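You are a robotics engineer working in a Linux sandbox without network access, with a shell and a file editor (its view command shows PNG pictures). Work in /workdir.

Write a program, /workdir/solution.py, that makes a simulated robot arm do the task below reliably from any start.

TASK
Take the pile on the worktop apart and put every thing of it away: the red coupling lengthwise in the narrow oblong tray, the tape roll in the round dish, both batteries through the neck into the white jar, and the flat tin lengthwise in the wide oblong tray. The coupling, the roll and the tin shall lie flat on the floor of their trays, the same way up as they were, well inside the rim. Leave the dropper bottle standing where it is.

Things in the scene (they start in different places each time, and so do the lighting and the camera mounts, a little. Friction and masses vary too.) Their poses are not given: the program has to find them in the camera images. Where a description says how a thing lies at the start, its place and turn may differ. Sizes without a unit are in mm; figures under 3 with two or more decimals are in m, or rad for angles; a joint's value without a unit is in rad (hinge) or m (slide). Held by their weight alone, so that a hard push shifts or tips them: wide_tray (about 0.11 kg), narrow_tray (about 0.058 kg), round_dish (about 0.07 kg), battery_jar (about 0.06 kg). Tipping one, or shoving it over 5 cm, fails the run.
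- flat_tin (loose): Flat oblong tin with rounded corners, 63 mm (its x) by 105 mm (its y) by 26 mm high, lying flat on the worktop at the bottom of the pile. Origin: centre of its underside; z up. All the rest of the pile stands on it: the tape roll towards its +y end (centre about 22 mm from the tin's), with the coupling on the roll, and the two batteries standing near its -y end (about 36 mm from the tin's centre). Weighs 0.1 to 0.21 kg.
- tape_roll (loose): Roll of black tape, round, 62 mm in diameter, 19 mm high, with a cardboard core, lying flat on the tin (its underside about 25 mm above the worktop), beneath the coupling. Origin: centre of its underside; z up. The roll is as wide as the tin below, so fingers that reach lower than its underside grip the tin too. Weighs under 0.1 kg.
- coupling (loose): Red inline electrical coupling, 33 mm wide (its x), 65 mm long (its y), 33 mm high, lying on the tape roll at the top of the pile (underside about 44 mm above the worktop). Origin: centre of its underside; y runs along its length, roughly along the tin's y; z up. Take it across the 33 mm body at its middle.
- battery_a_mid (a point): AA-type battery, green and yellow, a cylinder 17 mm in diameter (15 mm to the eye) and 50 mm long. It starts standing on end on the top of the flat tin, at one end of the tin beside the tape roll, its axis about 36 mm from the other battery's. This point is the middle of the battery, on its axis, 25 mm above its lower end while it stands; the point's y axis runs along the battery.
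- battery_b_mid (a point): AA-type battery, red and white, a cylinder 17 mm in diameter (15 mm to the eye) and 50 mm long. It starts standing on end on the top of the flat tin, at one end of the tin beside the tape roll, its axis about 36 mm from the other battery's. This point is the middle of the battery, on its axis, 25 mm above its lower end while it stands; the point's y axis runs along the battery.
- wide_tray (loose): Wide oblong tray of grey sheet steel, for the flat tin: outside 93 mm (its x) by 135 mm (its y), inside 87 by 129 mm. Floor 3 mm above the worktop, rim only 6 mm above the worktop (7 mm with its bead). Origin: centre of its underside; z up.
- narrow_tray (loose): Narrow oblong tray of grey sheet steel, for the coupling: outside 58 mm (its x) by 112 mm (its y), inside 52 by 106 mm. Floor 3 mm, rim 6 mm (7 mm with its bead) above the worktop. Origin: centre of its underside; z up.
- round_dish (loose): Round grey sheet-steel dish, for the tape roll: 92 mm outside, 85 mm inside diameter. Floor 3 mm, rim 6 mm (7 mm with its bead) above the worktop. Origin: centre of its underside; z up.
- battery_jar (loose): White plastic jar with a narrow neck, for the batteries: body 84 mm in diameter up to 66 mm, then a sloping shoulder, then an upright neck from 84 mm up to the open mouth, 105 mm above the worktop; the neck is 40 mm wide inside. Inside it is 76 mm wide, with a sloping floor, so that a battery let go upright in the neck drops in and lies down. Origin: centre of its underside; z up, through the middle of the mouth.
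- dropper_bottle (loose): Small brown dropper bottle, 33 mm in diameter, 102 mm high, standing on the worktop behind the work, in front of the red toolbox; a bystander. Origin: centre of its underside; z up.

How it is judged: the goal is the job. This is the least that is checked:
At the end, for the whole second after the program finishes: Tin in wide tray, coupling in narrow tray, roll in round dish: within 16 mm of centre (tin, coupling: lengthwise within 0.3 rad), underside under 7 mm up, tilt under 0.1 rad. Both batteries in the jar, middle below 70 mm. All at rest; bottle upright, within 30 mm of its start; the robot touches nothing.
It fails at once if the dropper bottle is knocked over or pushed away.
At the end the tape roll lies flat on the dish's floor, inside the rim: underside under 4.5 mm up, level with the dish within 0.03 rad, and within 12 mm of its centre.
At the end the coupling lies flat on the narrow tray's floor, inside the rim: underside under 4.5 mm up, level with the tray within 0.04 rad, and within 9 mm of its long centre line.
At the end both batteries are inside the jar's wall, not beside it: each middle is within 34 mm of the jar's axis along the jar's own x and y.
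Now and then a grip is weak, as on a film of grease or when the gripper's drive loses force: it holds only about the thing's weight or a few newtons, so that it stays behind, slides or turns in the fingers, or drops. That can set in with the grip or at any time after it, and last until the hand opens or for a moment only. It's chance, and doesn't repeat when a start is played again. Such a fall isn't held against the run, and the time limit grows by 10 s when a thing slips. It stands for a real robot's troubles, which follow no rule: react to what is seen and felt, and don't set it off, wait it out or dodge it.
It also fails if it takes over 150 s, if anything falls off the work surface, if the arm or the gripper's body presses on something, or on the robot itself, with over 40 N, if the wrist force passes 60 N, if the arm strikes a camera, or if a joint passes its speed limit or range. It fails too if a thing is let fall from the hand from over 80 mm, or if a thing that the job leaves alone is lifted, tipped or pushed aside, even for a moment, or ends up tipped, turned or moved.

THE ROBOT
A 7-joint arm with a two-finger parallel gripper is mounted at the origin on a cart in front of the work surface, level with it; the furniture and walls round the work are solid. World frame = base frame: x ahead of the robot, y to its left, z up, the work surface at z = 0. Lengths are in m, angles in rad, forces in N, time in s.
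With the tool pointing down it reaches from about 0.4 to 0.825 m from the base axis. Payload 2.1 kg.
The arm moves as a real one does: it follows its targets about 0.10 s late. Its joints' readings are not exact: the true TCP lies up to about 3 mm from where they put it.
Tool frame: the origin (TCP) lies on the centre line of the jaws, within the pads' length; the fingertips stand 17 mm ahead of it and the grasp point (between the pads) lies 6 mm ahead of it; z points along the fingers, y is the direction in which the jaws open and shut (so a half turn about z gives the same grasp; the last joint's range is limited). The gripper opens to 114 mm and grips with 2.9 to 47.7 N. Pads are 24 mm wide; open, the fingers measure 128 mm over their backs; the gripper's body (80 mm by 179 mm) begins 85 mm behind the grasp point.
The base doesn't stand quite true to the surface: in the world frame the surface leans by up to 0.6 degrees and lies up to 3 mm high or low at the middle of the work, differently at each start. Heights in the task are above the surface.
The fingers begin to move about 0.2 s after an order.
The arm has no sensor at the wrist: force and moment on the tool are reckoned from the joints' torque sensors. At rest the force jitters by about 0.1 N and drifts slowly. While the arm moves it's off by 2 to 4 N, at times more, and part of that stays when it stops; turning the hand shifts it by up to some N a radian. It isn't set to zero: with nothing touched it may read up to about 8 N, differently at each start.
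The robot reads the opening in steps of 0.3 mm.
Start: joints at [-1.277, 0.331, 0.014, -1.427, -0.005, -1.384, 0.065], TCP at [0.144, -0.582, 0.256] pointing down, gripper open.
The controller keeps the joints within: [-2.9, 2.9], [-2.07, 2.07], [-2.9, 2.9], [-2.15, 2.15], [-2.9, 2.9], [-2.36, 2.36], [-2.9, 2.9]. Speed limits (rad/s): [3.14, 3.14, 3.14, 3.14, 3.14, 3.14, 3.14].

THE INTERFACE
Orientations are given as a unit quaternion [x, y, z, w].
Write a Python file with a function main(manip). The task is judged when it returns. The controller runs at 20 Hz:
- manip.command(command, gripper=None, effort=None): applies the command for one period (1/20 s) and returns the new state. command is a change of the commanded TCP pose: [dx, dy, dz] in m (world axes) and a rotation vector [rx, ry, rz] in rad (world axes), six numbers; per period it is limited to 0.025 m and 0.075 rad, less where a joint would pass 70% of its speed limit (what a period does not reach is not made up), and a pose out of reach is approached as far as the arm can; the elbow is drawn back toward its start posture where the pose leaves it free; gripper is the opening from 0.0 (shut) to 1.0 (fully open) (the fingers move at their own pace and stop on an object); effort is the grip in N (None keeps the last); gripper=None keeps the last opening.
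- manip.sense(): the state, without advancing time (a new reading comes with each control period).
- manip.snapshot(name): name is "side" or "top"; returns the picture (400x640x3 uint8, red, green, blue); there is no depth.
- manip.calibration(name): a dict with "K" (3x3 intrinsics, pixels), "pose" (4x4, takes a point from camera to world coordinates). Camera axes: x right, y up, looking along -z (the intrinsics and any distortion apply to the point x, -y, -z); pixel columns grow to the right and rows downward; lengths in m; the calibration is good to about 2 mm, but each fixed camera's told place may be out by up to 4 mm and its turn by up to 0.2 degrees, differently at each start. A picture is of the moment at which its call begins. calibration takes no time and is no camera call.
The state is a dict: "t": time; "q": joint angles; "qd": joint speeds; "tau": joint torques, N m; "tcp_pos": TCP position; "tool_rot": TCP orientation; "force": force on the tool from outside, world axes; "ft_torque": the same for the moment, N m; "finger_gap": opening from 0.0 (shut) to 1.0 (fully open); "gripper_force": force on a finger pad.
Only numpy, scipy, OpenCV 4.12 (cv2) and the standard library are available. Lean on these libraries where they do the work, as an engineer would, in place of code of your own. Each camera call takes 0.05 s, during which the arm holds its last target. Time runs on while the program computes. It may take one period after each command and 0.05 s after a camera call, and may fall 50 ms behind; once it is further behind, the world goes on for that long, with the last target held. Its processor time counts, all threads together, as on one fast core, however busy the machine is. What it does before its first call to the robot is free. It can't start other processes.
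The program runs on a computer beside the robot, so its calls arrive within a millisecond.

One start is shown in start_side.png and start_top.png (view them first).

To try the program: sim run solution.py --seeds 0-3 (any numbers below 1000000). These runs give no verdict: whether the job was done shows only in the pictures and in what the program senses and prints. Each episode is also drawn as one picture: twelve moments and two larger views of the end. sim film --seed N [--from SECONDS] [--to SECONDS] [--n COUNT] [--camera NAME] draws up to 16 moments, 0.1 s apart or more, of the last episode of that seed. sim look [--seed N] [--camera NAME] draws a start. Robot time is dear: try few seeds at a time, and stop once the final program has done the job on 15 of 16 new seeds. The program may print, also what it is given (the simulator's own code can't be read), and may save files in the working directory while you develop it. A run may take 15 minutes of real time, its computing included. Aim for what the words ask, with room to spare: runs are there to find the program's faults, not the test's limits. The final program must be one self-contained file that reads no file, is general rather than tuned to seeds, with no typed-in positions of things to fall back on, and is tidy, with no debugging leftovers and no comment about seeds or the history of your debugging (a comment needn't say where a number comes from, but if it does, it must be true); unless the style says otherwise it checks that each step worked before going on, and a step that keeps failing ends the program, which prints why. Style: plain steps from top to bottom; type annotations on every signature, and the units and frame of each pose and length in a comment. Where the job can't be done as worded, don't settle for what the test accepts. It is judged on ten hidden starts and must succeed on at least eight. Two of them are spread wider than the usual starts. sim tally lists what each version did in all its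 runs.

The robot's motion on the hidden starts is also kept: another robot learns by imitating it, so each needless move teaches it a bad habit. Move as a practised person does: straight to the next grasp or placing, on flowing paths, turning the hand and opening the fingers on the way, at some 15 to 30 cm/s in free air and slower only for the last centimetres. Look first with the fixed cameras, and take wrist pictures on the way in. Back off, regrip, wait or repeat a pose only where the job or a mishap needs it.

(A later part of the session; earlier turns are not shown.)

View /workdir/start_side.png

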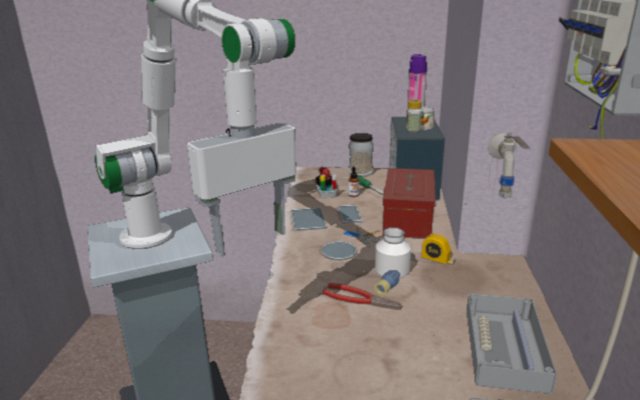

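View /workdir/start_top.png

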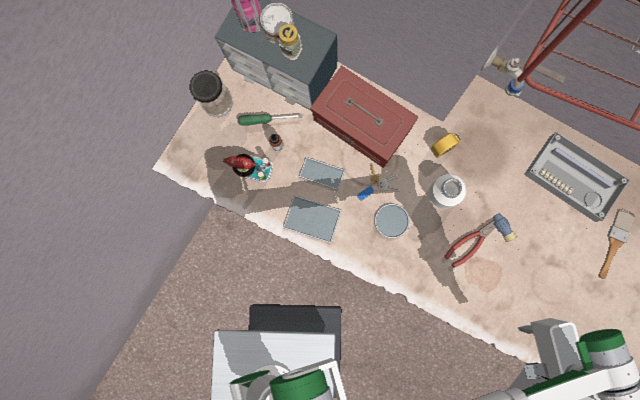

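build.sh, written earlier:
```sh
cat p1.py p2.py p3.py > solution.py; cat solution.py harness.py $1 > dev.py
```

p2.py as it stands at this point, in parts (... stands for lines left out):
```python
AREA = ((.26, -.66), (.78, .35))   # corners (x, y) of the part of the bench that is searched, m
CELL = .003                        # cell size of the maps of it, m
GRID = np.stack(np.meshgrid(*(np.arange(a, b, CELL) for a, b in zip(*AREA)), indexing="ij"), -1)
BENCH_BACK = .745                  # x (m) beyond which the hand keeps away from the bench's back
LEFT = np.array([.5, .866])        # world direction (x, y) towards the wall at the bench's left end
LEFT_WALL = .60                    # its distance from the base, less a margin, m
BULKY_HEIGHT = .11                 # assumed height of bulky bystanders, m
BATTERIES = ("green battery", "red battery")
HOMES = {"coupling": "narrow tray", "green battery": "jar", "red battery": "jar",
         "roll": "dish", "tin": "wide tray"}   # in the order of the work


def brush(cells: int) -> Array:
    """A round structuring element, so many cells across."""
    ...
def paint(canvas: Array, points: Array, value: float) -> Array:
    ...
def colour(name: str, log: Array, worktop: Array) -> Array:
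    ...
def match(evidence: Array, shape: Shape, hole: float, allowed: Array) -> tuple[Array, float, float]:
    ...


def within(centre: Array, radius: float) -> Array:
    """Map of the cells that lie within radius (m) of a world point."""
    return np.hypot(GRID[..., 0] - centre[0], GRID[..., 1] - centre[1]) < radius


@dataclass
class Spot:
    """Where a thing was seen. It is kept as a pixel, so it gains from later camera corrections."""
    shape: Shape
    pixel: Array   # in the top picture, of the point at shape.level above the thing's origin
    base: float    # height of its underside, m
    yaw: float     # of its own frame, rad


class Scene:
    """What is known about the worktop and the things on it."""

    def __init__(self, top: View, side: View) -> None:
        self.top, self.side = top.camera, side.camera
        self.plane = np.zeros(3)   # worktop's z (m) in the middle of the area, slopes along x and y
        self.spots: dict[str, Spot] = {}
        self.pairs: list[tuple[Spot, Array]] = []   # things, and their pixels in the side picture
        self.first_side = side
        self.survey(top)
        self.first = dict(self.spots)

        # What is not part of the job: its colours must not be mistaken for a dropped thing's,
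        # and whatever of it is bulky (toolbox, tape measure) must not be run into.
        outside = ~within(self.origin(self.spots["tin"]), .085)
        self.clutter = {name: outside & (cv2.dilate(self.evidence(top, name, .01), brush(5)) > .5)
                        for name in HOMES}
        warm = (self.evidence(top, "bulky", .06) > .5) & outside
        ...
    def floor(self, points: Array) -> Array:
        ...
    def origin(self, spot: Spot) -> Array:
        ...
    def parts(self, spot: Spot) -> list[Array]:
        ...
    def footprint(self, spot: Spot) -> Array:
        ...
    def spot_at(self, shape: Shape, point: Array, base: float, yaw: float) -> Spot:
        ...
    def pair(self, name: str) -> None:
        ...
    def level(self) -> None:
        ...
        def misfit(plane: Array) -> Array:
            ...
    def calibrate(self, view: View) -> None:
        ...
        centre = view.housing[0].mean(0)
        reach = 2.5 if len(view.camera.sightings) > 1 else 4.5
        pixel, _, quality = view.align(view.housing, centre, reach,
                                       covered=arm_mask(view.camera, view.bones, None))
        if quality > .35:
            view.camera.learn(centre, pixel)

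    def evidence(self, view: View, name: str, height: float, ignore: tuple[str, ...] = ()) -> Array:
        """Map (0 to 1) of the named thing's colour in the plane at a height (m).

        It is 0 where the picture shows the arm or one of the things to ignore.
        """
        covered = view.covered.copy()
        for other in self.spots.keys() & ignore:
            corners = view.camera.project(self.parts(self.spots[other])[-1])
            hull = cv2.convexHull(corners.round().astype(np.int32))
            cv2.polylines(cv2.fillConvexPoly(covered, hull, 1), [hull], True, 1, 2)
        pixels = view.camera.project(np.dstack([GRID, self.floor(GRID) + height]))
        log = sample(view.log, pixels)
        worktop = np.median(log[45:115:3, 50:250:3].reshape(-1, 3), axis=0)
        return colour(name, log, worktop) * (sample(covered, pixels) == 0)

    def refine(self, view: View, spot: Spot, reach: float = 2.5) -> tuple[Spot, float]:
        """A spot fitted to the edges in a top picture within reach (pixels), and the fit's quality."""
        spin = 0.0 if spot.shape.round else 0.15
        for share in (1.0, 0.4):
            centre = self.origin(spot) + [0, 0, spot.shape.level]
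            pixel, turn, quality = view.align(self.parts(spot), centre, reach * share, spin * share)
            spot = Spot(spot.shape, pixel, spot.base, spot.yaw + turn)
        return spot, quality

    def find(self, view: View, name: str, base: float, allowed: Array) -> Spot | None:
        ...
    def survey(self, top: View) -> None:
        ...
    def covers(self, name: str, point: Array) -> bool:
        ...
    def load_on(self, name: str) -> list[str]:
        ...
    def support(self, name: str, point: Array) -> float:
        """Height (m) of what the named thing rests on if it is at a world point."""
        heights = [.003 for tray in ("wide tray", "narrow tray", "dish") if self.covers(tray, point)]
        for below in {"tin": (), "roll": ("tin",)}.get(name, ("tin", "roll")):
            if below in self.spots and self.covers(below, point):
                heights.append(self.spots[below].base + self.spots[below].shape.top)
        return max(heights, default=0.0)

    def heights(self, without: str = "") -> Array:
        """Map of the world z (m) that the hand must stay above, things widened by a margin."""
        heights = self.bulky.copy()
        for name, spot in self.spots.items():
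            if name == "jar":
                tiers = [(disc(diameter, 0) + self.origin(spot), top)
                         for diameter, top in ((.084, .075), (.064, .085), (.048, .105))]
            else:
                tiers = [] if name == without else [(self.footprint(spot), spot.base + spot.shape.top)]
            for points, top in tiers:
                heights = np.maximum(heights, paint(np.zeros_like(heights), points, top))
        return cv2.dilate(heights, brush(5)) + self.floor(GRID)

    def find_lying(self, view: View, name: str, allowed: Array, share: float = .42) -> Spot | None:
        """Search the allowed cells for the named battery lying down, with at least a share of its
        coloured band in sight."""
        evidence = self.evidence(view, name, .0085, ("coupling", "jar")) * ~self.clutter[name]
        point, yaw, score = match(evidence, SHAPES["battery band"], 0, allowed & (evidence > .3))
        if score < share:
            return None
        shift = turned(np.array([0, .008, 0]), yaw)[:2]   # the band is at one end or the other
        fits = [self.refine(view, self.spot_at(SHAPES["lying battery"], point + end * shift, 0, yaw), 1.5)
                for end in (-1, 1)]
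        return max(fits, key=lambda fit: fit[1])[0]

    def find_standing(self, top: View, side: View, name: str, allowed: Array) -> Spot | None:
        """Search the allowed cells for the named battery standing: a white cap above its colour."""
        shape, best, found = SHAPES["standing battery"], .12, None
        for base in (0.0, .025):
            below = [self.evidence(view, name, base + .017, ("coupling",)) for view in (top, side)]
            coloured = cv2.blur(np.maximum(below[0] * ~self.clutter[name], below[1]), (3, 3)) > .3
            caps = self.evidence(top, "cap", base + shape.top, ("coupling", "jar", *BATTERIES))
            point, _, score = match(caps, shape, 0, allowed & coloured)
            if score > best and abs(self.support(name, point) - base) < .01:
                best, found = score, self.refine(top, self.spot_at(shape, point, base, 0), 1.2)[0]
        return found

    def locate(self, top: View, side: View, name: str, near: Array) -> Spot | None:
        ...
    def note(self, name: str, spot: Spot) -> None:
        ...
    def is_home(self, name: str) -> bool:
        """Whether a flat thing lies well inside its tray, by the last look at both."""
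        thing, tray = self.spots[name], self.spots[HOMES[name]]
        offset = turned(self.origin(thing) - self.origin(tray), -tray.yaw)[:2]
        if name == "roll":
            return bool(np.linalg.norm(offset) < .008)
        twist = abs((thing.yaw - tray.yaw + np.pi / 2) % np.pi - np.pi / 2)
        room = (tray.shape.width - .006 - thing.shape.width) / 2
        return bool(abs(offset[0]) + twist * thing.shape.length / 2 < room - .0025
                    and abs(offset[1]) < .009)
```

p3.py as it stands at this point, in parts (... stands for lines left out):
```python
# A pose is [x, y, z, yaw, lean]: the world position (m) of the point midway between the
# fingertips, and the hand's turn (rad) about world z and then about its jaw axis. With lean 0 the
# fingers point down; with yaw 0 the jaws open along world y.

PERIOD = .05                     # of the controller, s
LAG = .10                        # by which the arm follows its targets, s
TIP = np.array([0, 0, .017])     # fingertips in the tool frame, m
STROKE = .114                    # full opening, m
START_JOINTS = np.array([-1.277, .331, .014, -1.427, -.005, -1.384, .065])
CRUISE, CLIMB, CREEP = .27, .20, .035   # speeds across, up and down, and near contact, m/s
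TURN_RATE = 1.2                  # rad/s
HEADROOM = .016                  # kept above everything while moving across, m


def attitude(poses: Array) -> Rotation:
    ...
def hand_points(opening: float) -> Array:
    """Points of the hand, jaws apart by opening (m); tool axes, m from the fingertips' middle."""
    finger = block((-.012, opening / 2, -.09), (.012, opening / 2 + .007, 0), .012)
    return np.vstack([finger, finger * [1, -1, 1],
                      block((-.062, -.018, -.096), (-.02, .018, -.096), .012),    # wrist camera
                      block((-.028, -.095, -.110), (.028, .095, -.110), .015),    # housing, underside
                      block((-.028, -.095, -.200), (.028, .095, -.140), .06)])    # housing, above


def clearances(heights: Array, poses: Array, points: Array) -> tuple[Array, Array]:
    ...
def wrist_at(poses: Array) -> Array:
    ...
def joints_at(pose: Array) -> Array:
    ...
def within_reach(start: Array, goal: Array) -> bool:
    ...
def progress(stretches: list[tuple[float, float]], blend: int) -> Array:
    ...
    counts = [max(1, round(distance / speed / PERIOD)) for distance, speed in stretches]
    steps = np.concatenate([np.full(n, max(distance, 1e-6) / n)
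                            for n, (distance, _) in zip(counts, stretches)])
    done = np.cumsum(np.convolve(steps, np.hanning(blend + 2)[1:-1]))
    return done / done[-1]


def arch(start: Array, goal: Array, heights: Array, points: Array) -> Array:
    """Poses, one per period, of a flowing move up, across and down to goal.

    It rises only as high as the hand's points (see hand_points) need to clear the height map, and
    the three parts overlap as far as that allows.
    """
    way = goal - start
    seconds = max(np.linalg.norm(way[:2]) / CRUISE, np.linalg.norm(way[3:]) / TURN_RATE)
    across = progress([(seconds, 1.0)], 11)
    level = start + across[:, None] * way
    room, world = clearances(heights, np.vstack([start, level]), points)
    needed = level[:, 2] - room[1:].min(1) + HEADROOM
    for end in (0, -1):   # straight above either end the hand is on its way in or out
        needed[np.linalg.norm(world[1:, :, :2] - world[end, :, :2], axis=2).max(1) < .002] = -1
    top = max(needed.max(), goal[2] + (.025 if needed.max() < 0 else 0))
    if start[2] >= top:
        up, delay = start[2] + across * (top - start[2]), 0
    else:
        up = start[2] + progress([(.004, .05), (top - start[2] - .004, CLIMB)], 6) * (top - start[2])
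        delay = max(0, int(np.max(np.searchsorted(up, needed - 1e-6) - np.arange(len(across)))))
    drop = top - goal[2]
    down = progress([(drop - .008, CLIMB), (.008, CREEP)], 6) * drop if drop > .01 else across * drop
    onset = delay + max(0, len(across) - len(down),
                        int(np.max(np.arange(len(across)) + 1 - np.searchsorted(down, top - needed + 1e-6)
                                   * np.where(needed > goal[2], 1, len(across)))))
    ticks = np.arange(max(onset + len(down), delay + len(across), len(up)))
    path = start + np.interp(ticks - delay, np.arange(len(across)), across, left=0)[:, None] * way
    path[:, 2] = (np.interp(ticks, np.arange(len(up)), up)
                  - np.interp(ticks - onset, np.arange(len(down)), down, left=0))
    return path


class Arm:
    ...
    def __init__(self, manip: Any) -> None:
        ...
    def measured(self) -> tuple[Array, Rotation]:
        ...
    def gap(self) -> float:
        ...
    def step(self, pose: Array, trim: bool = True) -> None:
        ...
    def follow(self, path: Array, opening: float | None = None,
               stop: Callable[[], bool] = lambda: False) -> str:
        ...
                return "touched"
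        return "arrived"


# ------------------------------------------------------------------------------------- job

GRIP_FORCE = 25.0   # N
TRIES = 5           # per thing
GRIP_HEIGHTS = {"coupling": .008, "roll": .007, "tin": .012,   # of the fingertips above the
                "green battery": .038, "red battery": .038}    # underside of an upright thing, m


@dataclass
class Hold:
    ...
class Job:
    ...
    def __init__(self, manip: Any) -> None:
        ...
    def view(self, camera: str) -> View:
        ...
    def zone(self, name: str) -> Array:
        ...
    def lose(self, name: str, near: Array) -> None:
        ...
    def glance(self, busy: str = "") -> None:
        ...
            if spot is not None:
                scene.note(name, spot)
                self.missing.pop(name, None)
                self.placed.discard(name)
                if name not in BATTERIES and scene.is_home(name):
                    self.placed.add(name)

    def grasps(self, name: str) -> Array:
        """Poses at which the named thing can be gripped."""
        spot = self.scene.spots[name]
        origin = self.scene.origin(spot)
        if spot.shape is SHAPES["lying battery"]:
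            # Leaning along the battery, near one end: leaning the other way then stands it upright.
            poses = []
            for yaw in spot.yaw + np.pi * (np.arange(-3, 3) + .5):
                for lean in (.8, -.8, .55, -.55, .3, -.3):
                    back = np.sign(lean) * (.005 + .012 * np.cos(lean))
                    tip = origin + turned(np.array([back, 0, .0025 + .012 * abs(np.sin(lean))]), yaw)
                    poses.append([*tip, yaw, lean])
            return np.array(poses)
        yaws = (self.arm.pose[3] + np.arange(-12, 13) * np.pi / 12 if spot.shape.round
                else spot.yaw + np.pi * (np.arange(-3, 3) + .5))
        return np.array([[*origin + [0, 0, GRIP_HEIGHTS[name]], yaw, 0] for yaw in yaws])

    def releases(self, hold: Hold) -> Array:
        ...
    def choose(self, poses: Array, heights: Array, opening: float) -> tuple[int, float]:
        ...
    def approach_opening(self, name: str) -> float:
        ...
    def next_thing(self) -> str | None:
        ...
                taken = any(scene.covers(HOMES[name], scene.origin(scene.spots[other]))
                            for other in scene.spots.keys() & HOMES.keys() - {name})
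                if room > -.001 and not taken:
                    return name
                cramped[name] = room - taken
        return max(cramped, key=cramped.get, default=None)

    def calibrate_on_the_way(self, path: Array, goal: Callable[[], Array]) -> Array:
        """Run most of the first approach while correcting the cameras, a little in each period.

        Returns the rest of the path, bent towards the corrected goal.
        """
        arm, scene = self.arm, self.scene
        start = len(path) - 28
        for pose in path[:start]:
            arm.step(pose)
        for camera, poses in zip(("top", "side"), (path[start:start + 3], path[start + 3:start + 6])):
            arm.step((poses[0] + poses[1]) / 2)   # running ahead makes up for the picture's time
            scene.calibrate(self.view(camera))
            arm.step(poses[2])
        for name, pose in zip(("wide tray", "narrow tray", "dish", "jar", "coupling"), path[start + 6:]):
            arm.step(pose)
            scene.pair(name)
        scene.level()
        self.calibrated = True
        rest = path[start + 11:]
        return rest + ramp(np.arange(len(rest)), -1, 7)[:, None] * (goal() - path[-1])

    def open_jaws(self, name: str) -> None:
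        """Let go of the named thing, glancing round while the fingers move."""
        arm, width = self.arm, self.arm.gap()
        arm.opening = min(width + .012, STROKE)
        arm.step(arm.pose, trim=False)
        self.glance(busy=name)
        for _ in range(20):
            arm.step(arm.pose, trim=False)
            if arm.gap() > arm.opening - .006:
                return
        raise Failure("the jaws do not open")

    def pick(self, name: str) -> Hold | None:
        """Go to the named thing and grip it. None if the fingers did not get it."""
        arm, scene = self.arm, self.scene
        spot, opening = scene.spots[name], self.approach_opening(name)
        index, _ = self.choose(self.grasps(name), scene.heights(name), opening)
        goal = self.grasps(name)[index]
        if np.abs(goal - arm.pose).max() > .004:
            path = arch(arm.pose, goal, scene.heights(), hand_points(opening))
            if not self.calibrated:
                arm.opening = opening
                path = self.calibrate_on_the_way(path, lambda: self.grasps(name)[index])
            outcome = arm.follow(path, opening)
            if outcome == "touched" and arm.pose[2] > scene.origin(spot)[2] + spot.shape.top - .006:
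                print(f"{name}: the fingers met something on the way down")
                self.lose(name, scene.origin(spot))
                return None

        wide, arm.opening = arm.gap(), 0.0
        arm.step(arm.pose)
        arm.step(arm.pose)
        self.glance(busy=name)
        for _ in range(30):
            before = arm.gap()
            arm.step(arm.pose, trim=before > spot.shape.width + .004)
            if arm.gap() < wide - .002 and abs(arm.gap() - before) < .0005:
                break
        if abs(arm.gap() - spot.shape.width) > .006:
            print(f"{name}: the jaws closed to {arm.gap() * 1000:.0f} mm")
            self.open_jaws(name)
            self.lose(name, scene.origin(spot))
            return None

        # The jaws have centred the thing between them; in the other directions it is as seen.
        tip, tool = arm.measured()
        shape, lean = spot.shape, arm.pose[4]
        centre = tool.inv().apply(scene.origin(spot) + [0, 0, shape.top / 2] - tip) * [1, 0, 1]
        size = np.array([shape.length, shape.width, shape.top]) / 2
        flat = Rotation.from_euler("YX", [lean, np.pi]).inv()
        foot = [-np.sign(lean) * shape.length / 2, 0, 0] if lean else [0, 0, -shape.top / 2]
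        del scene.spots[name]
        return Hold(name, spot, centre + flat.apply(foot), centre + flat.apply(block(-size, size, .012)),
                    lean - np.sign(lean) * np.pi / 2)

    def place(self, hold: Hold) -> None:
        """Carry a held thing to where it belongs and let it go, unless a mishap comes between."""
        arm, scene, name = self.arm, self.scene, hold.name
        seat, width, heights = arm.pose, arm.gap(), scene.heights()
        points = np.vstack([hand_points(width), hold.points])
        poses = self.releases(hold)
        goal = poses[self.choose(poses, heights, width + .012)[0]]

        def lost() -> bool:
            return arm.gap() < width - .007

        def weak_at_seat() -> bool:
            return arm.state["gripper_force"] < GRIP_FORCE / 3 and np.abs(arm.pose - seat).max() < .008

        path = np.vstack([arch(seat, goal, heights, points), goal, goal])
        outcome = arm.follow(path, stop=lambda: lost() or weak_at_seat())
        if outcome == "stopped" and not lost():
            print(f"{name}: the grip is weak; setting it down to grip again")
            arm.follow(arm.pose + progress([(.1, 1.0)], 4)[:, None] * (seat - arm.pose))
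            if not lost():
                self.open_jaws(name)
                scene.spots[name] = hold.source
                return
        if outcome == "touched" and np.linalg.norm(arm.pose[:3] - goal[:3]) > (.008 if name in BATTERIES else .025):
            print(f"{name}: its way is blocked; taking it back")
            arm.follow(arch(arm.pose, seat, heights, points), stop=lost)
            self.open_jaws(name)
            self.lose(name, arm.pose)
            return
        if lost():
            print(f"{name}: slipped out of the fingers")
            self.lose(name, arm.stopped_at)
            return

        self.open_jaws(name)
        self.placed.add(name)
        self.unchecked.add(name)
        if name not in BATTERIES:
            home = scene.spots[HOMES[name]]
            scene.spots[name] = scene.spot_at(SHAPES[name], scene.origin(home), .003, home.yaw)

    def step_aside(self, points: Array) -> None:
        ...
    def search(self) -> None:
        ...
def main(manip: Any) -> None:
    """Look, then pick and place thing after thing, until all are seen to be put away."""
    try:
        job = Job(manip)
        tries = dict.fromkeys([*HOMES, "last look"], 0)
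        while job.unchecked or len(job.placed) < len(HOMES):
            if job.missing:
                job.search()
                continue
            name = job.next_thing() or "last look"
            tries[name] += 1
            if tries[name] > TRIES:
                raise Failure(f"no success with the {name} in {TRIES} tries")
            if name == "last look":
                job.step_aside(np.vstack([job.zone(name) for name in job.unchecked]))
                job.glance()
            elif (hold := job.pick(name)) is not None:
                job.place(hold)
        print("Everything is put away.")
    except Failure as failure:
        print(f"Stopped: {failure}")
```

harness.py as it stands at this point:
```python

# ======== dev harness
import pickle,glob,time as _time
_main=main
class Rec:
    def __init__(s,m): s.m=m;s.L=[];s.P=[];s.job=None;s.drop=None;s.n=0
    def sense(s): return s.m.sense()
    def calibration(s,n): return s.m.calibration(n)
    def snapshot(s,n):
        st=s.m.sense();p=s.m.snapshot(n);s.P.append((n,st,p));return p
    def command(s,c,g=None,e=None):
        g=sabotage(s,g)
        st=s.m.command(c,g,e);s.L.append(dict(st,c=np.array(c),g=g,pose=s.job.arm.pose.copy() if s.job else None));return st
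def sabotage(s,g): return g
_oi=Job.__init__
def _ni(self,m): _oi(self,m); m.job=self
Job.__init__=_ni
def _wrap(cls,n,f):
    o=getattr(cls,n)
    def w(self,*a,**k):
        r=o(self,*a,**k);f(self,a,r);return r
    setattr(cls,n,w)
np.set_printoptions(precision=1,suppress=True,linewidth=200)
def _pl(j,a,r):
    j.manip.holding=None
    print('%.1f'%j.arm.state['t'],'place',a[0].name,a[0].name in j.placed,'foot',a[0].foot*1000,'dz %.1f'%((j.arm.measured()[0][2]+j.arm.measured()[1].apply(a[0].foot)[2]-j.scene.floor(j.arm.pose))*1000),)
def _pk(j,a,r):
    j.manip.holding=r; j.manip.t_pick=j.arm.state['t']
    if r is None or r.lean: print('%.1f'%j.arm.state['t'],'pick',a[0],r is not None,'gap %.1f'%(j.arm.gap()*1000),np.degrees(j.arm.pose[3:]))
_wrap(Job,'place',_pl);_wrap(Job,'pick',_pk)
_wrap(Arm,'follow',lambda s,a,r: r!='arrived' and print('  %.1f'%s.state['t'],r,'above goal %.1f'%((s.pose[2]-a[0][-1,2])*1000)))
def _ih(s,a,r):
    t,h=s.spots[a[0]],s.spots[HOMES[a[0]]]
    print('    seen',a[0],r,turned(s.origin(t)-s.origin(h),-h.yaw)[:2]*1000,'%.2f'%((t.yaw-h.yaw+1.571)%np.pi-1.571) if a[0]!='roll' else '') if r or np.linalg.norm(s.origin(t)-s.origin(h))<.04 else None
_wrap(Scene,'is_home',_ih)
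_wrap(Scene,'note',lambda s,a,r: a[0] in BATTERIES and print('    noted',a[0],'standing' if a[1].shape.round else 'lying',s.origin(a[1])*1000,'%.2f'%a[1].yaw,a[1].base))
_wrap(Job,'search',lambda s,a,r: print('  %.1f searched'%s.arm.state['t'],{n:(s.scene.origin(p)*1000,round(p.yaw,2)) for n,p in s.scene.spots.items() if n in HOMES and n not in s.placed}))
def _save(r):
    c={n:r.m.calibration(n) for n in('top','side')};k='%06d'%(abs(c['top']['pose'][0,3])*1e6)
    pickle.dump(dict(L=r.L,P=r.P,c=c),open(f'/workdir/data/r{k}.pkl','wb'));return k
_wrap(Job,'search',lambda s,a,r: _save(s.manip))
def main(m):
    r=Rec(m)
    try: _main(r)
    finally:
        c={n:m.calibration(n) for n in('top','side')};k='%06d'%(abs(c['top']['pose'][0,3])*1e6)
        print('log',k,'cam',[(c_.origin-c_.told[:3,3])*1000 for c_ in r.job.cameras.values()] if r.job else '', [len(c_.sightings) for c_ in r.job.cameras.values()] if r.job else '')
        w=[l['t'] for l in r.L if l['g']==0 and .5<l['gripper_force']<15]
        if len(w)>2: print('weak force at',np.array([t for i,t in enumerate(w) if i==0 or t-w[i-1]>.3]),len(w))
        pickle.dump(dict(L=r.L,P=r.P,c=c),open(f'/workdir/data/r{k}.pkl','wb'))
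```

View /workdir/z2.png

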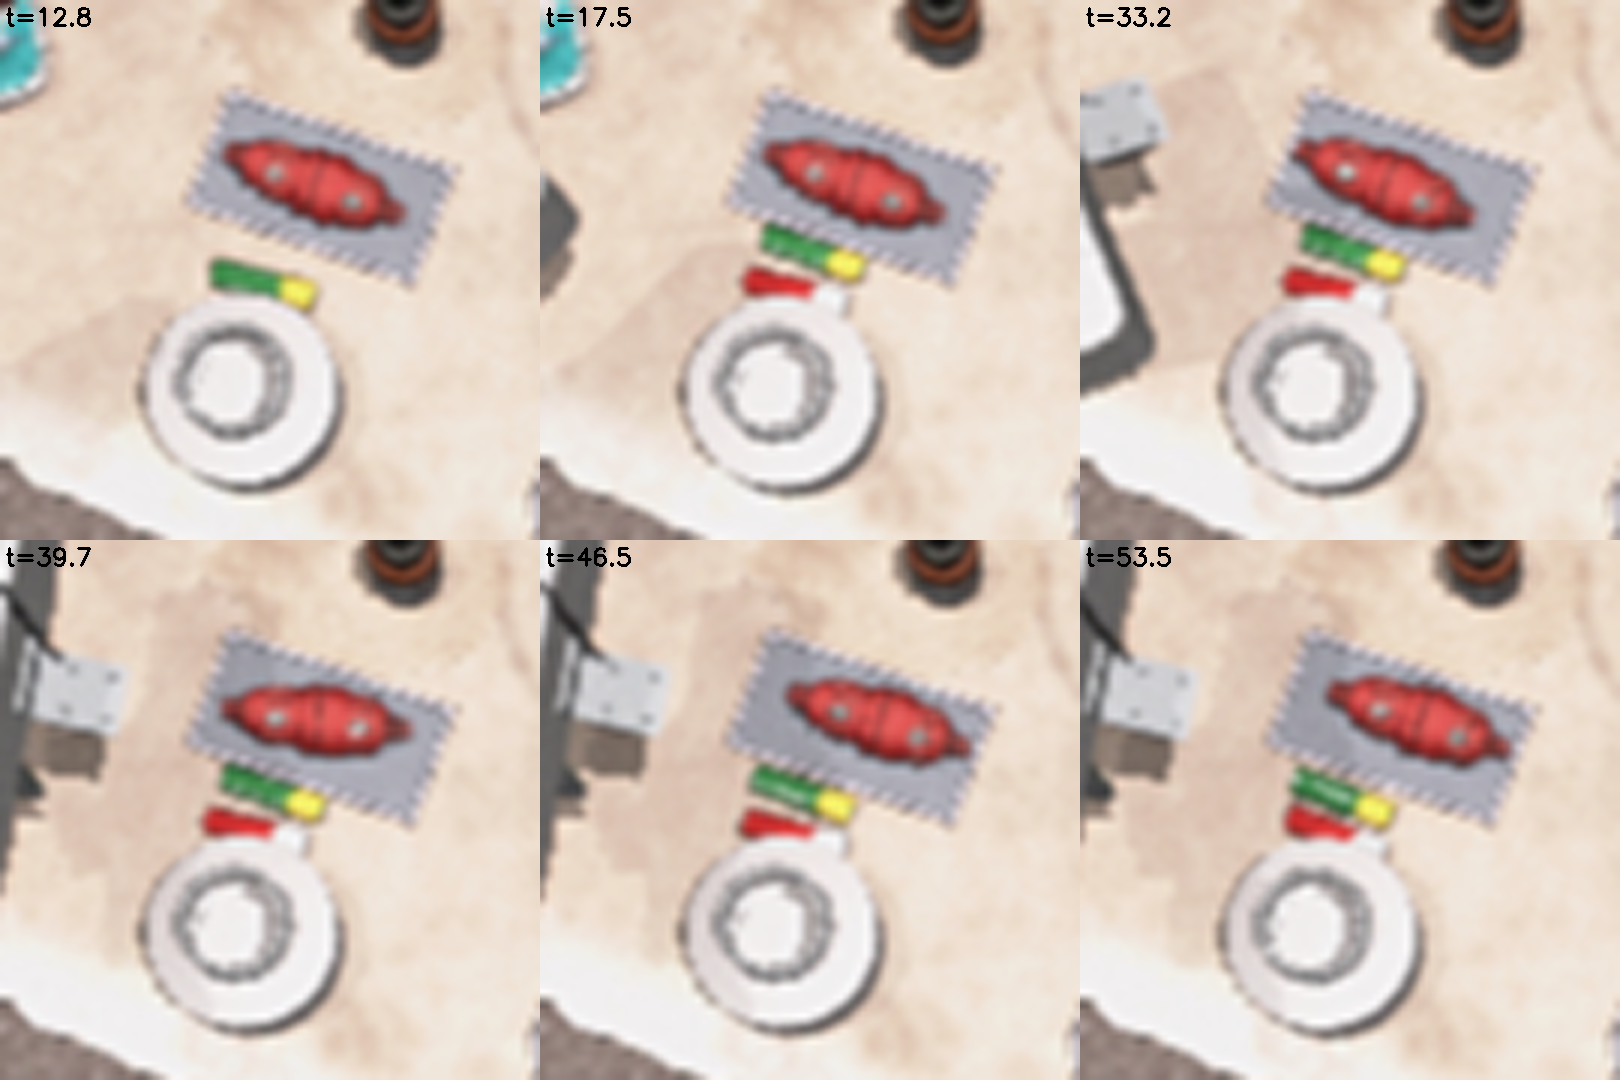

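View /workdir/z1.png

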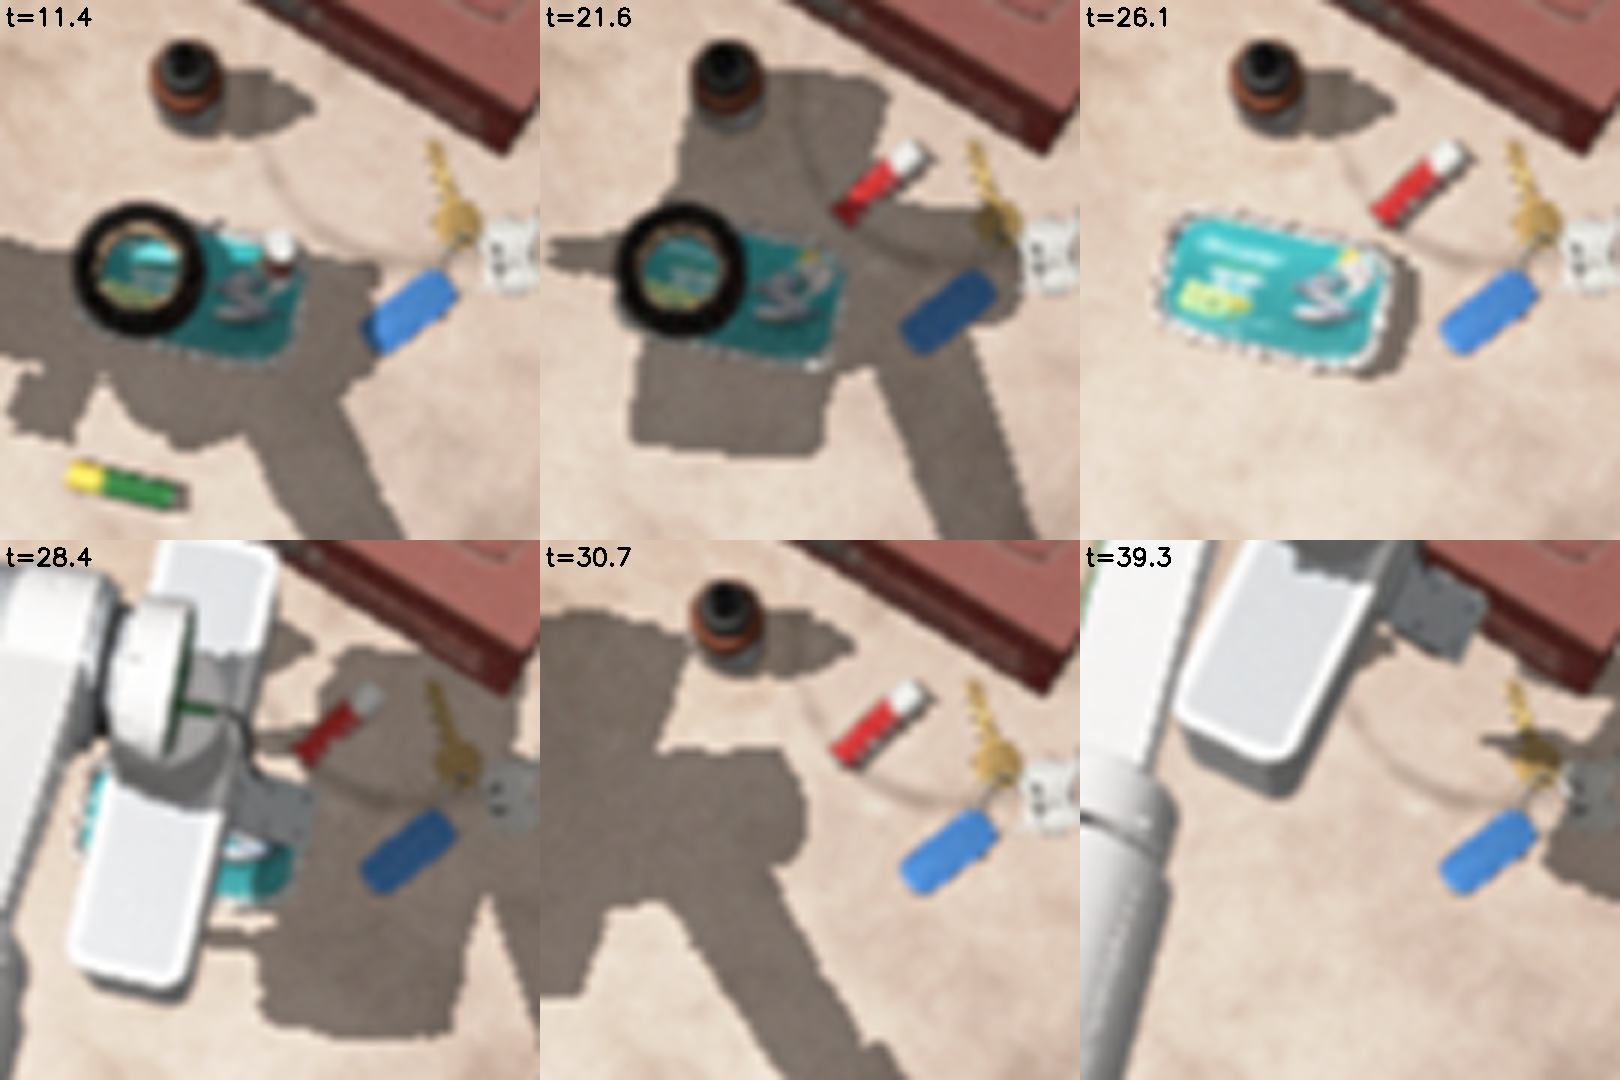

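```bash
cd /workdir; python3 - <<'E'
s=open('p2.py').read()
a=s.index('    def evidence(');b=s.index('        pixels = view.camera.project(np.dstack')
s=s[:a]+'''    def blanked(self, view: View, ignore: tuple[str, ...]) -> Array:
        """Mask of where a picture shows the arm or one of the things to ignore."""
        covered = view.covered.copy()
        for name in self.spots.keys() & ignore:
            corners = view.camera.project(np.vstack(self.parts(self.spots[name])[-2:]))
            hull = cv2.convexHull(corners.round().astype(np.int32))
            cv2.polylines(cv2.fillConvexPoly(covered, hull, 1), [hull], True, 1, 2)
        return covered

    def evidence(self, view: View, name: str, height: float, ignore: tuple[str, ...] = ()) -> Array:
        """Map (0 to 1) of the named thing's colour in the plane at a height (m); see also blanked."""
'''+s[b:]
s=s.replace("(sample(covered, pixels) == 0)","(sample(self.blanked(view, ignore), pixels) == 0)")
s=s.replace('''    def refine(self, view: View, spot: Spot, reach: float = 2.5) -> tuple[Spot, float]:''','''    def refine(self, view: View, spot: Spot, reach: float = 2.5,
               ignore: tuple[str, ...] = ()) -> tuple[Spot, float]:''')
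s=s.replace('''        for share in (1.0, 0.4):''','''        covered = self.blanked(view, ignore)
        for share in (1.0, 0.4):''').replace("view.align(self.parts(spot), centre, reach * share, spin * share)","view.align(self.parts(spot), centre, reach * share, spin * share,\n                                              covered=covered)")
a=s.index('        shift = turned(np.array([0, .008');b=s.index('    def find_standing')
s=s[:a]+'''        fits = []
        for along in turned(np.array([[0, 1, 0], [0, -1, 0]]), yaw):   # the cap is beyond one end
            guess = self.spot_at(SHAPES["lying battery"], point + .008 * along[:2], 0, yaw)
            spot, quality = self.refine(view, guess, 1.5, ("coupling", "jar"))
            ends = self.origin(guess) + np.outer([.014, .017, .020], along) + [0, 0, .0085]
            red, green, blue = sample(view.log, self.top.project(ends)[None]).mean((0, 1))
            cap = min(red, green) - blue if name == "green battery" else blue - abs(red - blue)
            fits.append((quality + .4 * cap, spot))
        return max(fits, key=lambda fit: fit[0])[1]

'''+s[b:]
a=s.index('        for name, spot in self.spots.items():\n            if name == "jar"');b=s.index('        return cv2.dilate(heights')
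s=s[:a]+'''        for name, spot in self.spots.items():
            footprint, origin, own = self.footprint(spot), self.origin(spot), np.zeros_like(heights)
            if name == "jar":
                for diameter, top in ((.084, .075), (.064, .085), (.048, .105)):
                    paint(own, disc(diameter, 0) + origin, top)
            elif name != without:
                paint(own, footprint, spot.base + spot.shape.top)
            if name in TRAYS:
                paint(own, origin + .9 * (footprint - origin), TRAY_FLOOR)
            heights = np.maximum(heights, own)
'''+s[b:]
s=s.replace('BATTERIES = (','TRAYS = ("wide tray", "narrow tray", "dish")\nTRAY_FLOOR = .003                  # height, m\nBATTERIES = (')
s=s.replace('[.003 for tray in ("wide tray", "narrow tray", "dish") if','[TRAY_FLOOR for tray in TRAYS if')
s=s.replace("abs(offset[1]) < .009","abs(offset[1]) < .011")
open('p2.py','w').write(s)

s=open('p3.py').read()
s=s.replace("def arch(start: Array, goal: Array, heights: Array, points: Array) -> Array:","def arch(start: Array, goal: Array, heights: Array, points: Array, slow: float = .008) -> Array:")
s=s.replace("    the three parts overlap as far as that allows.\n","    the three parts overlap as far as that allows. The last stretch, slow (m), is crept.\n")
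s=s.replace("    down = progress([(drop - .008, CLIMB), (.008, CREEP)], 6) * drop if drop > .01 else across * drop","    slow = min(slow, drop - .002)\n    down = drop * (progress([(drop - slow, CLIMB), (slow, CREEP)], 6) if drop > .01 else across)")
a=s.index('@dataclass\nclass Hold');b=s.index('class Job')
s=s[:a]+'''@dataclass
class Grasp:
    """A way to grip a thing."""
    pose: Array
    width: float     # of the thing between the jaws, m
    opening: float   # of the jaws on the way in, m
    room: float      # least clearance of the hand there (m); negative if it is in the way of something


@dataclass
class Hold:
    """A thing in the hand. Its points are in tool axes, m from the fingertips' middle."""
    name: str
    source: Spot    # where it was taken from
    foot: Array     # centre of the face that is to go down
    points: Array   # its bulk
    lean: float     # of the hand, at which that face is down, rad
    interim: bool   # held by its ends, only to be laid where there is room for a proper grip


'''+s[b:]
a=s.index('    def grasps(');b=s.index('    def calibrate_on')
s=s[:a]+'''    def yaws(self, spot: Spot) -> Array:
        """Yaws of the hand (rad) at which the jaws shut across a thing."""
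        if spot.shape.round:
            return self.arm.pose[3] + np.arange(-18, 19) * np.pi / 12
        return spot.yaw + np.pi * (np.arange(-3, 3) + .5)

    def choose(self, poses: Array, heights: Array, opening: float) -> tuple[Array, float]:
        """The reachable pose with room for the hand and least turning, and its clearance (m).

        Of leaning poses the steeper is better, as it leaves less lean for the jar.
        """
        room = clearances(heights, poses, hand_points(opening))[0].min(1)
        spare = clearances(cv2.dilate(heights, brush(7)), poses, hand_points(opening))[0].min(1)
        cost = (np.abs(poses[:, 3] - self.arm.pose[3]) - 6 * np.abs(poses[:, 4])
                + 1.5 * (spare < 0) + (room < 0) * (10 - 200 * room))
        for index in np.argsort(cost):
            if within_reach(self.arm.pose, poses[index]):
                return poses[index], float(room[index])
        return poses[0], -np.inf

    def plan_grasp(self, name: str) -> Grasp:
        """The first way to grip the named thing that has room, or else the least cramped."""
        spot = self.scene.spots[name]
        origin, width, yaws = self.scene.origin(spot), spot.shape.width, self.yaws(spot)
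        if spot.shape is SHAPES["lying battery"]:
            # Gripped near one end with the hand leaning along it, it stands upright when the hand
            # leans the other way. The pads' lower corners stay 2.5 mm above what it lies on.
            leaning = [[*origin + turned(np.array([np.sign(lean) * (.005 + PAD * np.cos(lean)), 0,
                                                   .0025 + PAD * abs(np.sin(lean))]), yaw), yaw, lean]
                       for yaw in yaws for lean in (.8, -.8, .55, -.55, .3, -.3)]
            endwise = [[*origin + turned(np.array([aside, 0, .0085]), yaw), yaw, 0]
                       for yaw in yaws + np.pi / 2 for aside in (0, .005, -.005)]
            ways = [(leaning, width, .024), (leaning, width, .012), (endwise, spot.shape.length, .018)]
        else:
            upright = [[*origin + [0, 0, GRIP_HEIGHTS[name]], yaw, 0] for yaw in yaws]
            ways = [(upright, width, .024), (upright, width, .012)]
        heights, grasps = self.scene.heights(without=name), []
        for poses, across, extra in ways:
            pose, room = self.choose(np.array(poses), heights, across + extra)
            grasps.append(Grasp(pose, across, across + extra, room))
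            if room >= 0:
                break
        return max(grasps, key=lambda grasp: grasp.room)

    def plan_release(self, hold: Hold, heights: Array) -> Array:
        """The pose at which to let go of a held thing."""
        scene = self.scene
        home = scene.spots[HOMES[hold.name]]
        target, yaws = scene.origin(home) + [0, 0, TRAY_FLOOR], self.yaws(home)
        if hold.interim:   # where the pile stood, square to the arm
            target = scene.origin(scene.first["tin"])
            target[2] += scene.support(hold.name, target)
            yaws = np.arctan2(target[1], target[0]) + np.pi * np.arange(-1, 2)
        poses = np.array([[*target, yaw, hold.lean] for yaw in np.ravel(yaws)])
        poses[:, :3] -= attitude(poses).apply(hold.foot)
        if hold.name in BATTERIES and not hold.interim:   # the fingers stop just above the mouth
            poses[:, 2] = scene.origin(home)[2] + home.shape.top + .003 + PAD * abs(np.sin(hold.lean))
        pose, room = self.choose(poses, heights, self.arm.gap() + LET_GO)
        if room == -np.inf:
            raise Failure(f"the place for the {hold.name} is out of the arm's reach")
        return pose

    def next_thing(self) -> tuple[str, Grasp] | None:
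        """The next thing to put away and how to grip it: in order, but one with room comes first."""
        scene, cramped = self.scene, []
        for name in HOMES:
            if name in scene.spots and name not in self.placed and not scene.load_on(name):
                grasp = self.plan_grasp(name)
                taken = any(scene.covers(HOMES[name], scene.origin(scene.spots[other]))
                            for other in scene.spots.keys() & HOMES.keys() - {name})
                interim = grasp.width > scene.spots[name].shape.width
                if grasp.room >= 0 and not taken and not interim:
                    return name, grasp
                cramped.append((min(grasp.room, 0) - taken, name, grasp))
        if not cramped:
            return None
        room, name, grasp = max(cramped, key=lambda option: option[0])
        if room == -np.inf:
            raise Failure(f"the {name} is out of the arm's reach")
        return name, grasp

'''+s[b:]
s=s.replace("def calibrate_on_the_way(self, path: Array, goal: Callable[[], Array]) -> Array:","def calibrate_on_the_way(self, path: Array, spot: Spot) -> Array:")
s=s.replace("Returns the rest of the path, bent towards the corrected goal.","Returns the rest of the path, bent to where the thing at spot then turns out to be.")
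s=s.replace("        start = len(path) - 28\n","        before, start = scene.origin(spot), len(path) - 28\n").replace("(goal() - path[-1])","np.r_[scene.origin(spot) - before, 0, 0]")
s=s.replace('''zip(("wide tray", "narrow tray", "dish", "jar", "coupling"), path''','''zip((*TRAYS, "jar", "coupling"), path''')
a=s.index('    def pick(');b=s.index('            if outcome == "touched" and arm.pose[2]')
s=s[:a]+'''    def pick(self, name: str, grasp: Grasp) -> Hold | None:
        """Go to the named thing and grip it. None if the fingers did not get it."""
        arm, scene, spot = self.arm, self.scene, self.scene.spots[name]
        if np.abs(grasp.pose - arm.pose).max() > .004:
            path = arch(arm.pose, grasp.pose, scene.heights(), hand_points(grasp.opening),
                        slow=.008 if grasp.room >= 0 else .04)
            if not self.calibrated:
                arm.opening = grasp.opening
                path = self.calibrate_on_the_way(path, spot)
            outcome = arm.follow(path, grasp.opening)
'''+s[b:]
s=s.replace("trim=before > spot.shape.width + .004","trim=before > grasp.width + .004").replace("abs(arm.gap() - spot.shape.width) > .006","abs(arm.gap() - grasp.width) > .006")
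s=s.replace("        size = np.array([shape.length, shape.width, shape.top]) / 2","        size = np.array([shape.length + shape.width - grasp.width, grasp.width, shape.top]) / 2")
s=s.replace("lean - np.sign(lean) * np.pi / 2)","lean - np.sign(lean) * np.pi / 2, grasp.width > shape.width)")
s=s.replace('''        poses = self.releases(hold)
        goal = poses[self.choose(poses, heights, width + .012)[0]]
''','''        goal = self.plan_release(hold, heights)
''')
s=s.replace("min(width + .012, STROKE)","min(width + LET_GO, STROKE)").replace("arm.opening - .006","arm.opening - LET_GO / 2")
s=s.replace('''        self.open_jaws(name)
        self.placed.add(name)
''','''        self.open_jaws(name)
        if hold.interim:
            foot = arm.pose[:3] + attitude(arm.pose).apply(hold.foot)
            scene.spots[name] = scene.spot_at(hold.source.shape, foot, scene.support(name, foot), arm.pose[3])
            return
        self.placed.add(name)
''').replace("scene.origin(home), .003, home.yaw","scene.origin(home), TRAY_FLOOR, home.yaw")
s=s.replace("STROKE = .114 ","PAD = .012                       # half the width of a finger, m\nSTROKE = .114 ").replace("block((-.012, opening / 2, -.09), (.012, opening","block((-PAD, opening / 2, -.09), (PAD, opening")
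s=s.replace("TRIES = 5           # per thing","LET_GO = .012       # by which the jaws open to let go, m\nTRIES = 6           # per thing")
s=s.replace('''            name = job.next_thing() or "last look"''','''            name, grasp = job.next_thing() or ("last look", None)''').replace('''            if name == "last look":''','''            if grasp is None:''').replace("job.pick(name))","job.pick(name, grasp))").replace("np.ravel(yaws)","yaws")
open('p3.py','w').write(s)
s=open('harness.py').read()
s=s.replace("if r is None or r.lean: print('%.1f'%j.arm.state['t'],'pick',a[0],r is not None,","if r is None or r.lean or r.interim or a[1].room<.002: print('%.1f'%j.arm.state['t'],'pick',a[0],r is not None,'room %.1f'%(a[1].room*1000),")
s=s.replace("_wrap(Scene,'note',lambda s,a,r: a[0] in BATTERIES and","_wrap(Scene,'note',lambda s,a,r: a[0] in BATTERIES and s.spots.keys() and")
open('harness.py','w').write(s)
E
sh build.sh s1.py; sim run dev.py --seeds 5 | grep -v -e noted -e 'seen.*True'; (cat sab.py; echo "DROP=['coupling','roll','tin']") > s2.py; sh build.sh s2.py; sim run dev.py --seeds 7-9
```

```text
seed 5: ran (41.09 s, 0.39 s of it while the program computed)
  peaks (forces smoothed over 0.04 s; joint_speed as a share of its limit): {'wrist_N': 3.7, 'joint_speed': 0.5}
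  printed:
    7.0 place coupling True foot [-1.  -0.   8.1] dz 3.2
      FORCED DROP green battery 10.7 [581.1  32.1 132.8]
      11.4 stopped above goal 49.8
    green battery: slipped out of the fingers
    11.4 place green battery False foot [ 1.8 -0.  36.7] dz 123.5
      12.6 searched {'roll': (array([622.6, 115.8,  26.3]), np.float64(0.0)), 'red battery': (array([649.2,  61.7,  26. ]), np.float64(0.0)), 'tin': (array([626.2,  93.9,   1.2]), np.float64(0.16)), 'green battery': (array([525.3, -55.6,   0.1]), np.float64(2.81))}
      FORCED DROP red battery 15.6 [579.   19.7 155.9]
      16.2 stopped above goal 50.8
    red battery: slipped out of the fingers
    16.2 place red battery False foot [ 1.  -0.  37.6] dz 123.4
      17.3 searched {'roll': (array([622.6, 115.8,  26.3]), np.float64(0.0)), 'tin': (array([626.2,  93.9,   1.2]), np.float64(0.16)), 'green battery': (array([523.9, -57.3,   0.1]), np.float64(2.86)), 'red battery': (array([483.8,   2.2,   0.4]), np.float64(1.04))}
    22.1 place roll True foot [ 0.2 -0.   7.2] dz 2.0
    28.5 place tin True foot [-0.1 -0.  12. ] dz 1.5
    33.1 pick red battery True room 8.4 gap 50.3 [-119.4    0. ]
    36.8 place red battery False foot [ 4.6 -0.   7.5] dz -1.0
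    39.8 pick red battery True room 2.6 gap 16.4 [-81.5  17.2]
    Stopped: the place for the red battery is out of the arm's reach
    log 312692 cam [array([0.6, 0.3, 4.2]), array([ 1.5,  0.2, -1.3])] [14, 14]
seed 5 drawn, picture: /workdir/pics/film_25_5.png
1 run
seed 7: ran (25.46 s, 0.46 s of it while the program computed)
  peaks (forces smoothed over 0.04 s; joint_speed as a share of its limit): {'wrist_N': 5.32, 'joint_speed': 0.63}
  printed:
      FORCED DROP coupling 3.8 [ 489.2 -327.9   68.9]
      4.5 stopped above goal 57.3
    coupling: slipped out of the fingers
    4.5 place coupling False foot [-1.9 -0.   8.8] dz 63.0
        noted red battery lying [ 483.1 -287.4   -0.3] 0.11 0.0
      5.5 searched {'roll': (array([ 494.2, -371.8,   24.6]), np.float64(0.0)), 'green battery': (array([ 436.1, -386. ,   24.6]), np.float64(0.0)), 'red battery': (array([ 483.1, -287.4,   -0.3]), np.float64(0.11)), 'tin': (array([ 475.6, -383. ,   -0.4]), np.float64(-1.05)), 'coupling': (array([ 484.1, -274.9,   -0.3]), np.float64(2.53))}
      8.3 stopped above goal -42.5
    green battery: the grip is weak; setting it down to grip again
    8.8 place green battery False foot [-0.6 -0.  37.1] dz 25.1
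      12.8 touched above goal 1.4
    13.1 place coupling True foot [-0.2 -0.   7. ] dz 3.6
        seen coupling True [ 0.4 -0.5] -0.01
    18.3 place green battery True foot [ 0.  -0.  37.9] dz 69.4
    red battery: the jaws closed to 1 mm
    21.4 pick red battery False room 2.5 gap 8.6 [-83.9  31.5]
        seen coupling True [ 0.4 -0.7] 0.00
    Stopped: the red battery is nowhere to be seen, or not the right way up
    log 332320 cam [array([ 2.8, -0.5,  0.3]), array([ 4.5, -0.9,  0.4])] [12, 13]
    weak force at [8.2] 7
seed 8: ran (47.03 s, 0.48 s of it while the program computed)
  peaks (forces smoothed over 0.04 s; joint_speed as a share of its limit): {'wrist_N': 2.86, 'joint_speed': 0.48}
  printed:
      FORCED DROP coupling 3.3 [ 435.7 -324.5   70.7]
      4.1 stopped above goal 118.8
    coupling: slipped out of the fingers
    4.1 place coupling False foot [-0.6 -0.   7.7] dz 121.4
      5.0 searched {'roll': (array([ 431.2, -331.5,   24.7]), np.float64(0.0)), 'green battery': (array([ 382.1, -367.1,   24.8]), np.float64(0.0)), 'red battery': (array([ 411.3, -386.9,   24.8]), np.float64(0.0)), 'tin': (array([ 417.4, -349.1,   -0.3]), np.float64(-0.64)), 'coupling': (array([ 495.6, -227.2,   -0.5]), np.float64(1.96))}
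    10.3 place coupling True foot [-0.1 -0.   7.5] dz 2.5
        seen coupling True [-0.6  1.9] 0.01
    17.1 place green battery True foot [ 1.  -0.  36.7] dz 71.0
    22.6 place red battery True foot [ 0.4 -0.  37.1] dz 70.7
      FORCED DROP roll 25.4 [ 431.7 -331.1   47.2]
      26.2 stopped above goal 38.4
    roll: slipped out of the fingers
    26.2 place roll False foot [ 0.4 -0.   6.3] dz 43.0
        seen coupling True [-0.8  1.8] 0.01
      27.2 searched {'tin': (array([ 419.5, -348.9,    0.4]), np.float64(2.51)), 'roll': (array([ 433.1, -317. ,   25.3]), np.float64(0.0))}
    31.6 place roll True foot [ 0.4 -0.   6.4] dz 2.8
        seen roll True [ 0.5 -1.3] 
      FORCED DROP tin 34.8 [ 456.9 -373.5   35.2]
      35.5 stopped above goal 20.1
    tin: slipped out of the fingers
    35.5 place tin False foot [-0.2 -0.  11.7] dz 25.5
        seen roll True [ 0.7 -1.3] 
        seen coupling True [-1.   1.9] 0.01
      36.7 searched {'tin': (array([ 488.1, -399.8,    0.4]), np.float64(-0.01))}
      39.2 stopped above goal 20.3
    tin: slipped out of the fingers
    39.2 place tin False foot [-0.8 -0.  11.8] dz 22.0
        seen roll True [ 0.6 -1.3] 
        seen coupling True [-0.7  2. ] 0.01
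      40.3 searched {'tin': (array([ 476.2, -398.6,    0.4]), np.float64(0.05))}
    44.2 place tin True foot [-0.6 -0.  11.7] dz 2.9
        seen tin True [-0.8  1.1] 0.01
    Everything is put away.
    log 316146 cam [array([ 1.,  2., -0.]), array([ 1.7,  2.5, -1.1])] [20, 20]
    weak force at [38.9] 6
seed 9: ran (38.06 s, 0.66 s of it while the program computed)
  peaks (forces smoothed over 0.04 s; joint_speed as a share of its limit): {'wrist_N': 1.95, 'joint_speed': 0.5}
  printed:
      FORCED DROP coupling 4.1 [ 499.3 -132.7   65.5]
      4.9 stopped above goal 88.0
    coupling: slipped out of the fingers
    4.9 place coupling False foot [-0.4 -0.   8.8] dz 92.7
        noted red battery lying [ 475.3 -123.9   44.5] 2.01 0.044
      5.9 searched {'roll': (array([ 499.8, -129.2,   25.4]), np.float64(0.0)), 'green battery': (array([ 559.6, -143.2,   25.4]), np.float64(0.0)), 'red battery': (array([ 475.3, -123.9,   44.5]), np.float64(2.01)), 'tin': (array([ 521.9, -129.4,    0.4]), np.float64(1.72)), 'coupling': (array([ 506.8, -124.3,   44.4]), np.float64(1.57))}
    10.8 place coupling True foot [ 0.8 -0.   7.9] dz 2.3
        seen coupling True [-0.5 -1.6] -0.01
    15.5 place green battery True foot [ 0.4 -0.  37.6] dz 68.7
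    red battery: the jaws closed to 1 mm
    18.8 pick red battery False room 2.5 gap 8.6 [25.1 31.5]
        noted red battery standing [ 541.1 -130.4   24.9] 0.00 0.025
      20.1 searched {'roll': (array([ 499.2, -129.6,   24.9]), np.float64(0.0)), 'tin': (array([ 521.4, -129.6,   -0.1]), np.float64(1.72)), 'red battery': (array([ 541.1, -130.4,   24.9]), np.float64(0.0))}
        seen coupling True [-0.3 -1.6] -0.01
    red battery: the jaws closed to 1 mm
    22.5 pick red battery False room 19.0 gap 8.6 [37.1  0. ]
        noted red battery standing [ 541.7 -129.8   24.8] 0.00 0.025
      23.5 searched {'roll': (array([ 498.9, -129.6,   24.9]), np.float64(0.0)), 'tin': (array([ 521.2, -129.3,   -0.2]), np.float64(1.72)), 'red battery': (array([ 541.7, -129.8,   24.8]), np.float64(0.0))}
        seen coupling True [-0.4 -1.4] -0.00
    red battery: the jaws closed to 1 mm
    25.9 pick red battery False room 19.0 gap 8.6 [49.2  0. ]
        noted red battery standing [ 541.8 -129.5   24.8] 0.00 0.025
      27.0 searched {'roll': (array([ 498.6, -129.2,   24.8]), np.float64(0.0)), 'tin': (array([ 521. , -129.2,   -0.2]), np.float64(1.72)), 'red battery': (array([ 541.8, -129.5,   24.8]), np.float64(0.0))}
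        seen coupling True [-0.4 -1.8] -0.01
    red battery: the jaws closed to 1 mm
    29.3 pick red battery False room 19.0 gap 8.6 [61.2  0. ]
        noted red battery standing [ 542.  -129.4   24.7] 0.00 0.025
      30.4 searched {'roll': (array([ 498.6, -129.2,   24.8]), np.float64(0.0)), 'tin': (array([ 520.9, -129.1,   -0.2]), np.float64(1.72)), 'red battery': (array([ 542. , -129.4,   24.7]), np.float64(0.0))}
        seen coupling True [-0.2 -1.6] -0.02
    red battery: the jaws closed to 1 mm
    32.4 pick red battery False room 19.0 gap 8.6 [73.2  0. ]
        noted red battery standing [ 541.7 -129.5   24.7] 0.00 0.025
      33.5 searched {'roll': (array([ 498.8, -129.2,   24.8]), np.float64(0.0)), 'tin': (array([ 520.8, -129.1,   -0.2]), np.float64(1.72)), 'red battery': (array([ 541.7, -129.5,   24.7]), np.float64(0.0))}
        seen coupling True [-0.4 -1.5] -0.01
    red battery: the jaws closed to 1 mm
    35.6 pick red battery False room 19.0 gap 8.6 [85.2  0. ]
        noted red battery standing [ 540.6 -129.6   24.8] 0.00 0.025
      36.6 searched {'roll': (array([ 498.6, -129.2,   24.8]), np.float64(0.0)), 'tin': (array([ 520.7, -129.1,   -0.2]), np.float64(1.72)), 'red battery': (array([ 540.6, -129.6,   24.8]), np.float64(0.0))}
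    Stopped: no success with the red battery in 6 tries
    log 318078 cam [array([-1.7,  0. , -1.1]), array([ 4.2, -0.6,  2.3])] [25, 25]
seed 7 drawn, picture: /workdir/pics/film_28_7.png
seed 8 drawn, picture: /workdir/pics/film_28_8.png
seed 9 drawn, picture: /workdir/pics/film_28_9.png
3 run
```

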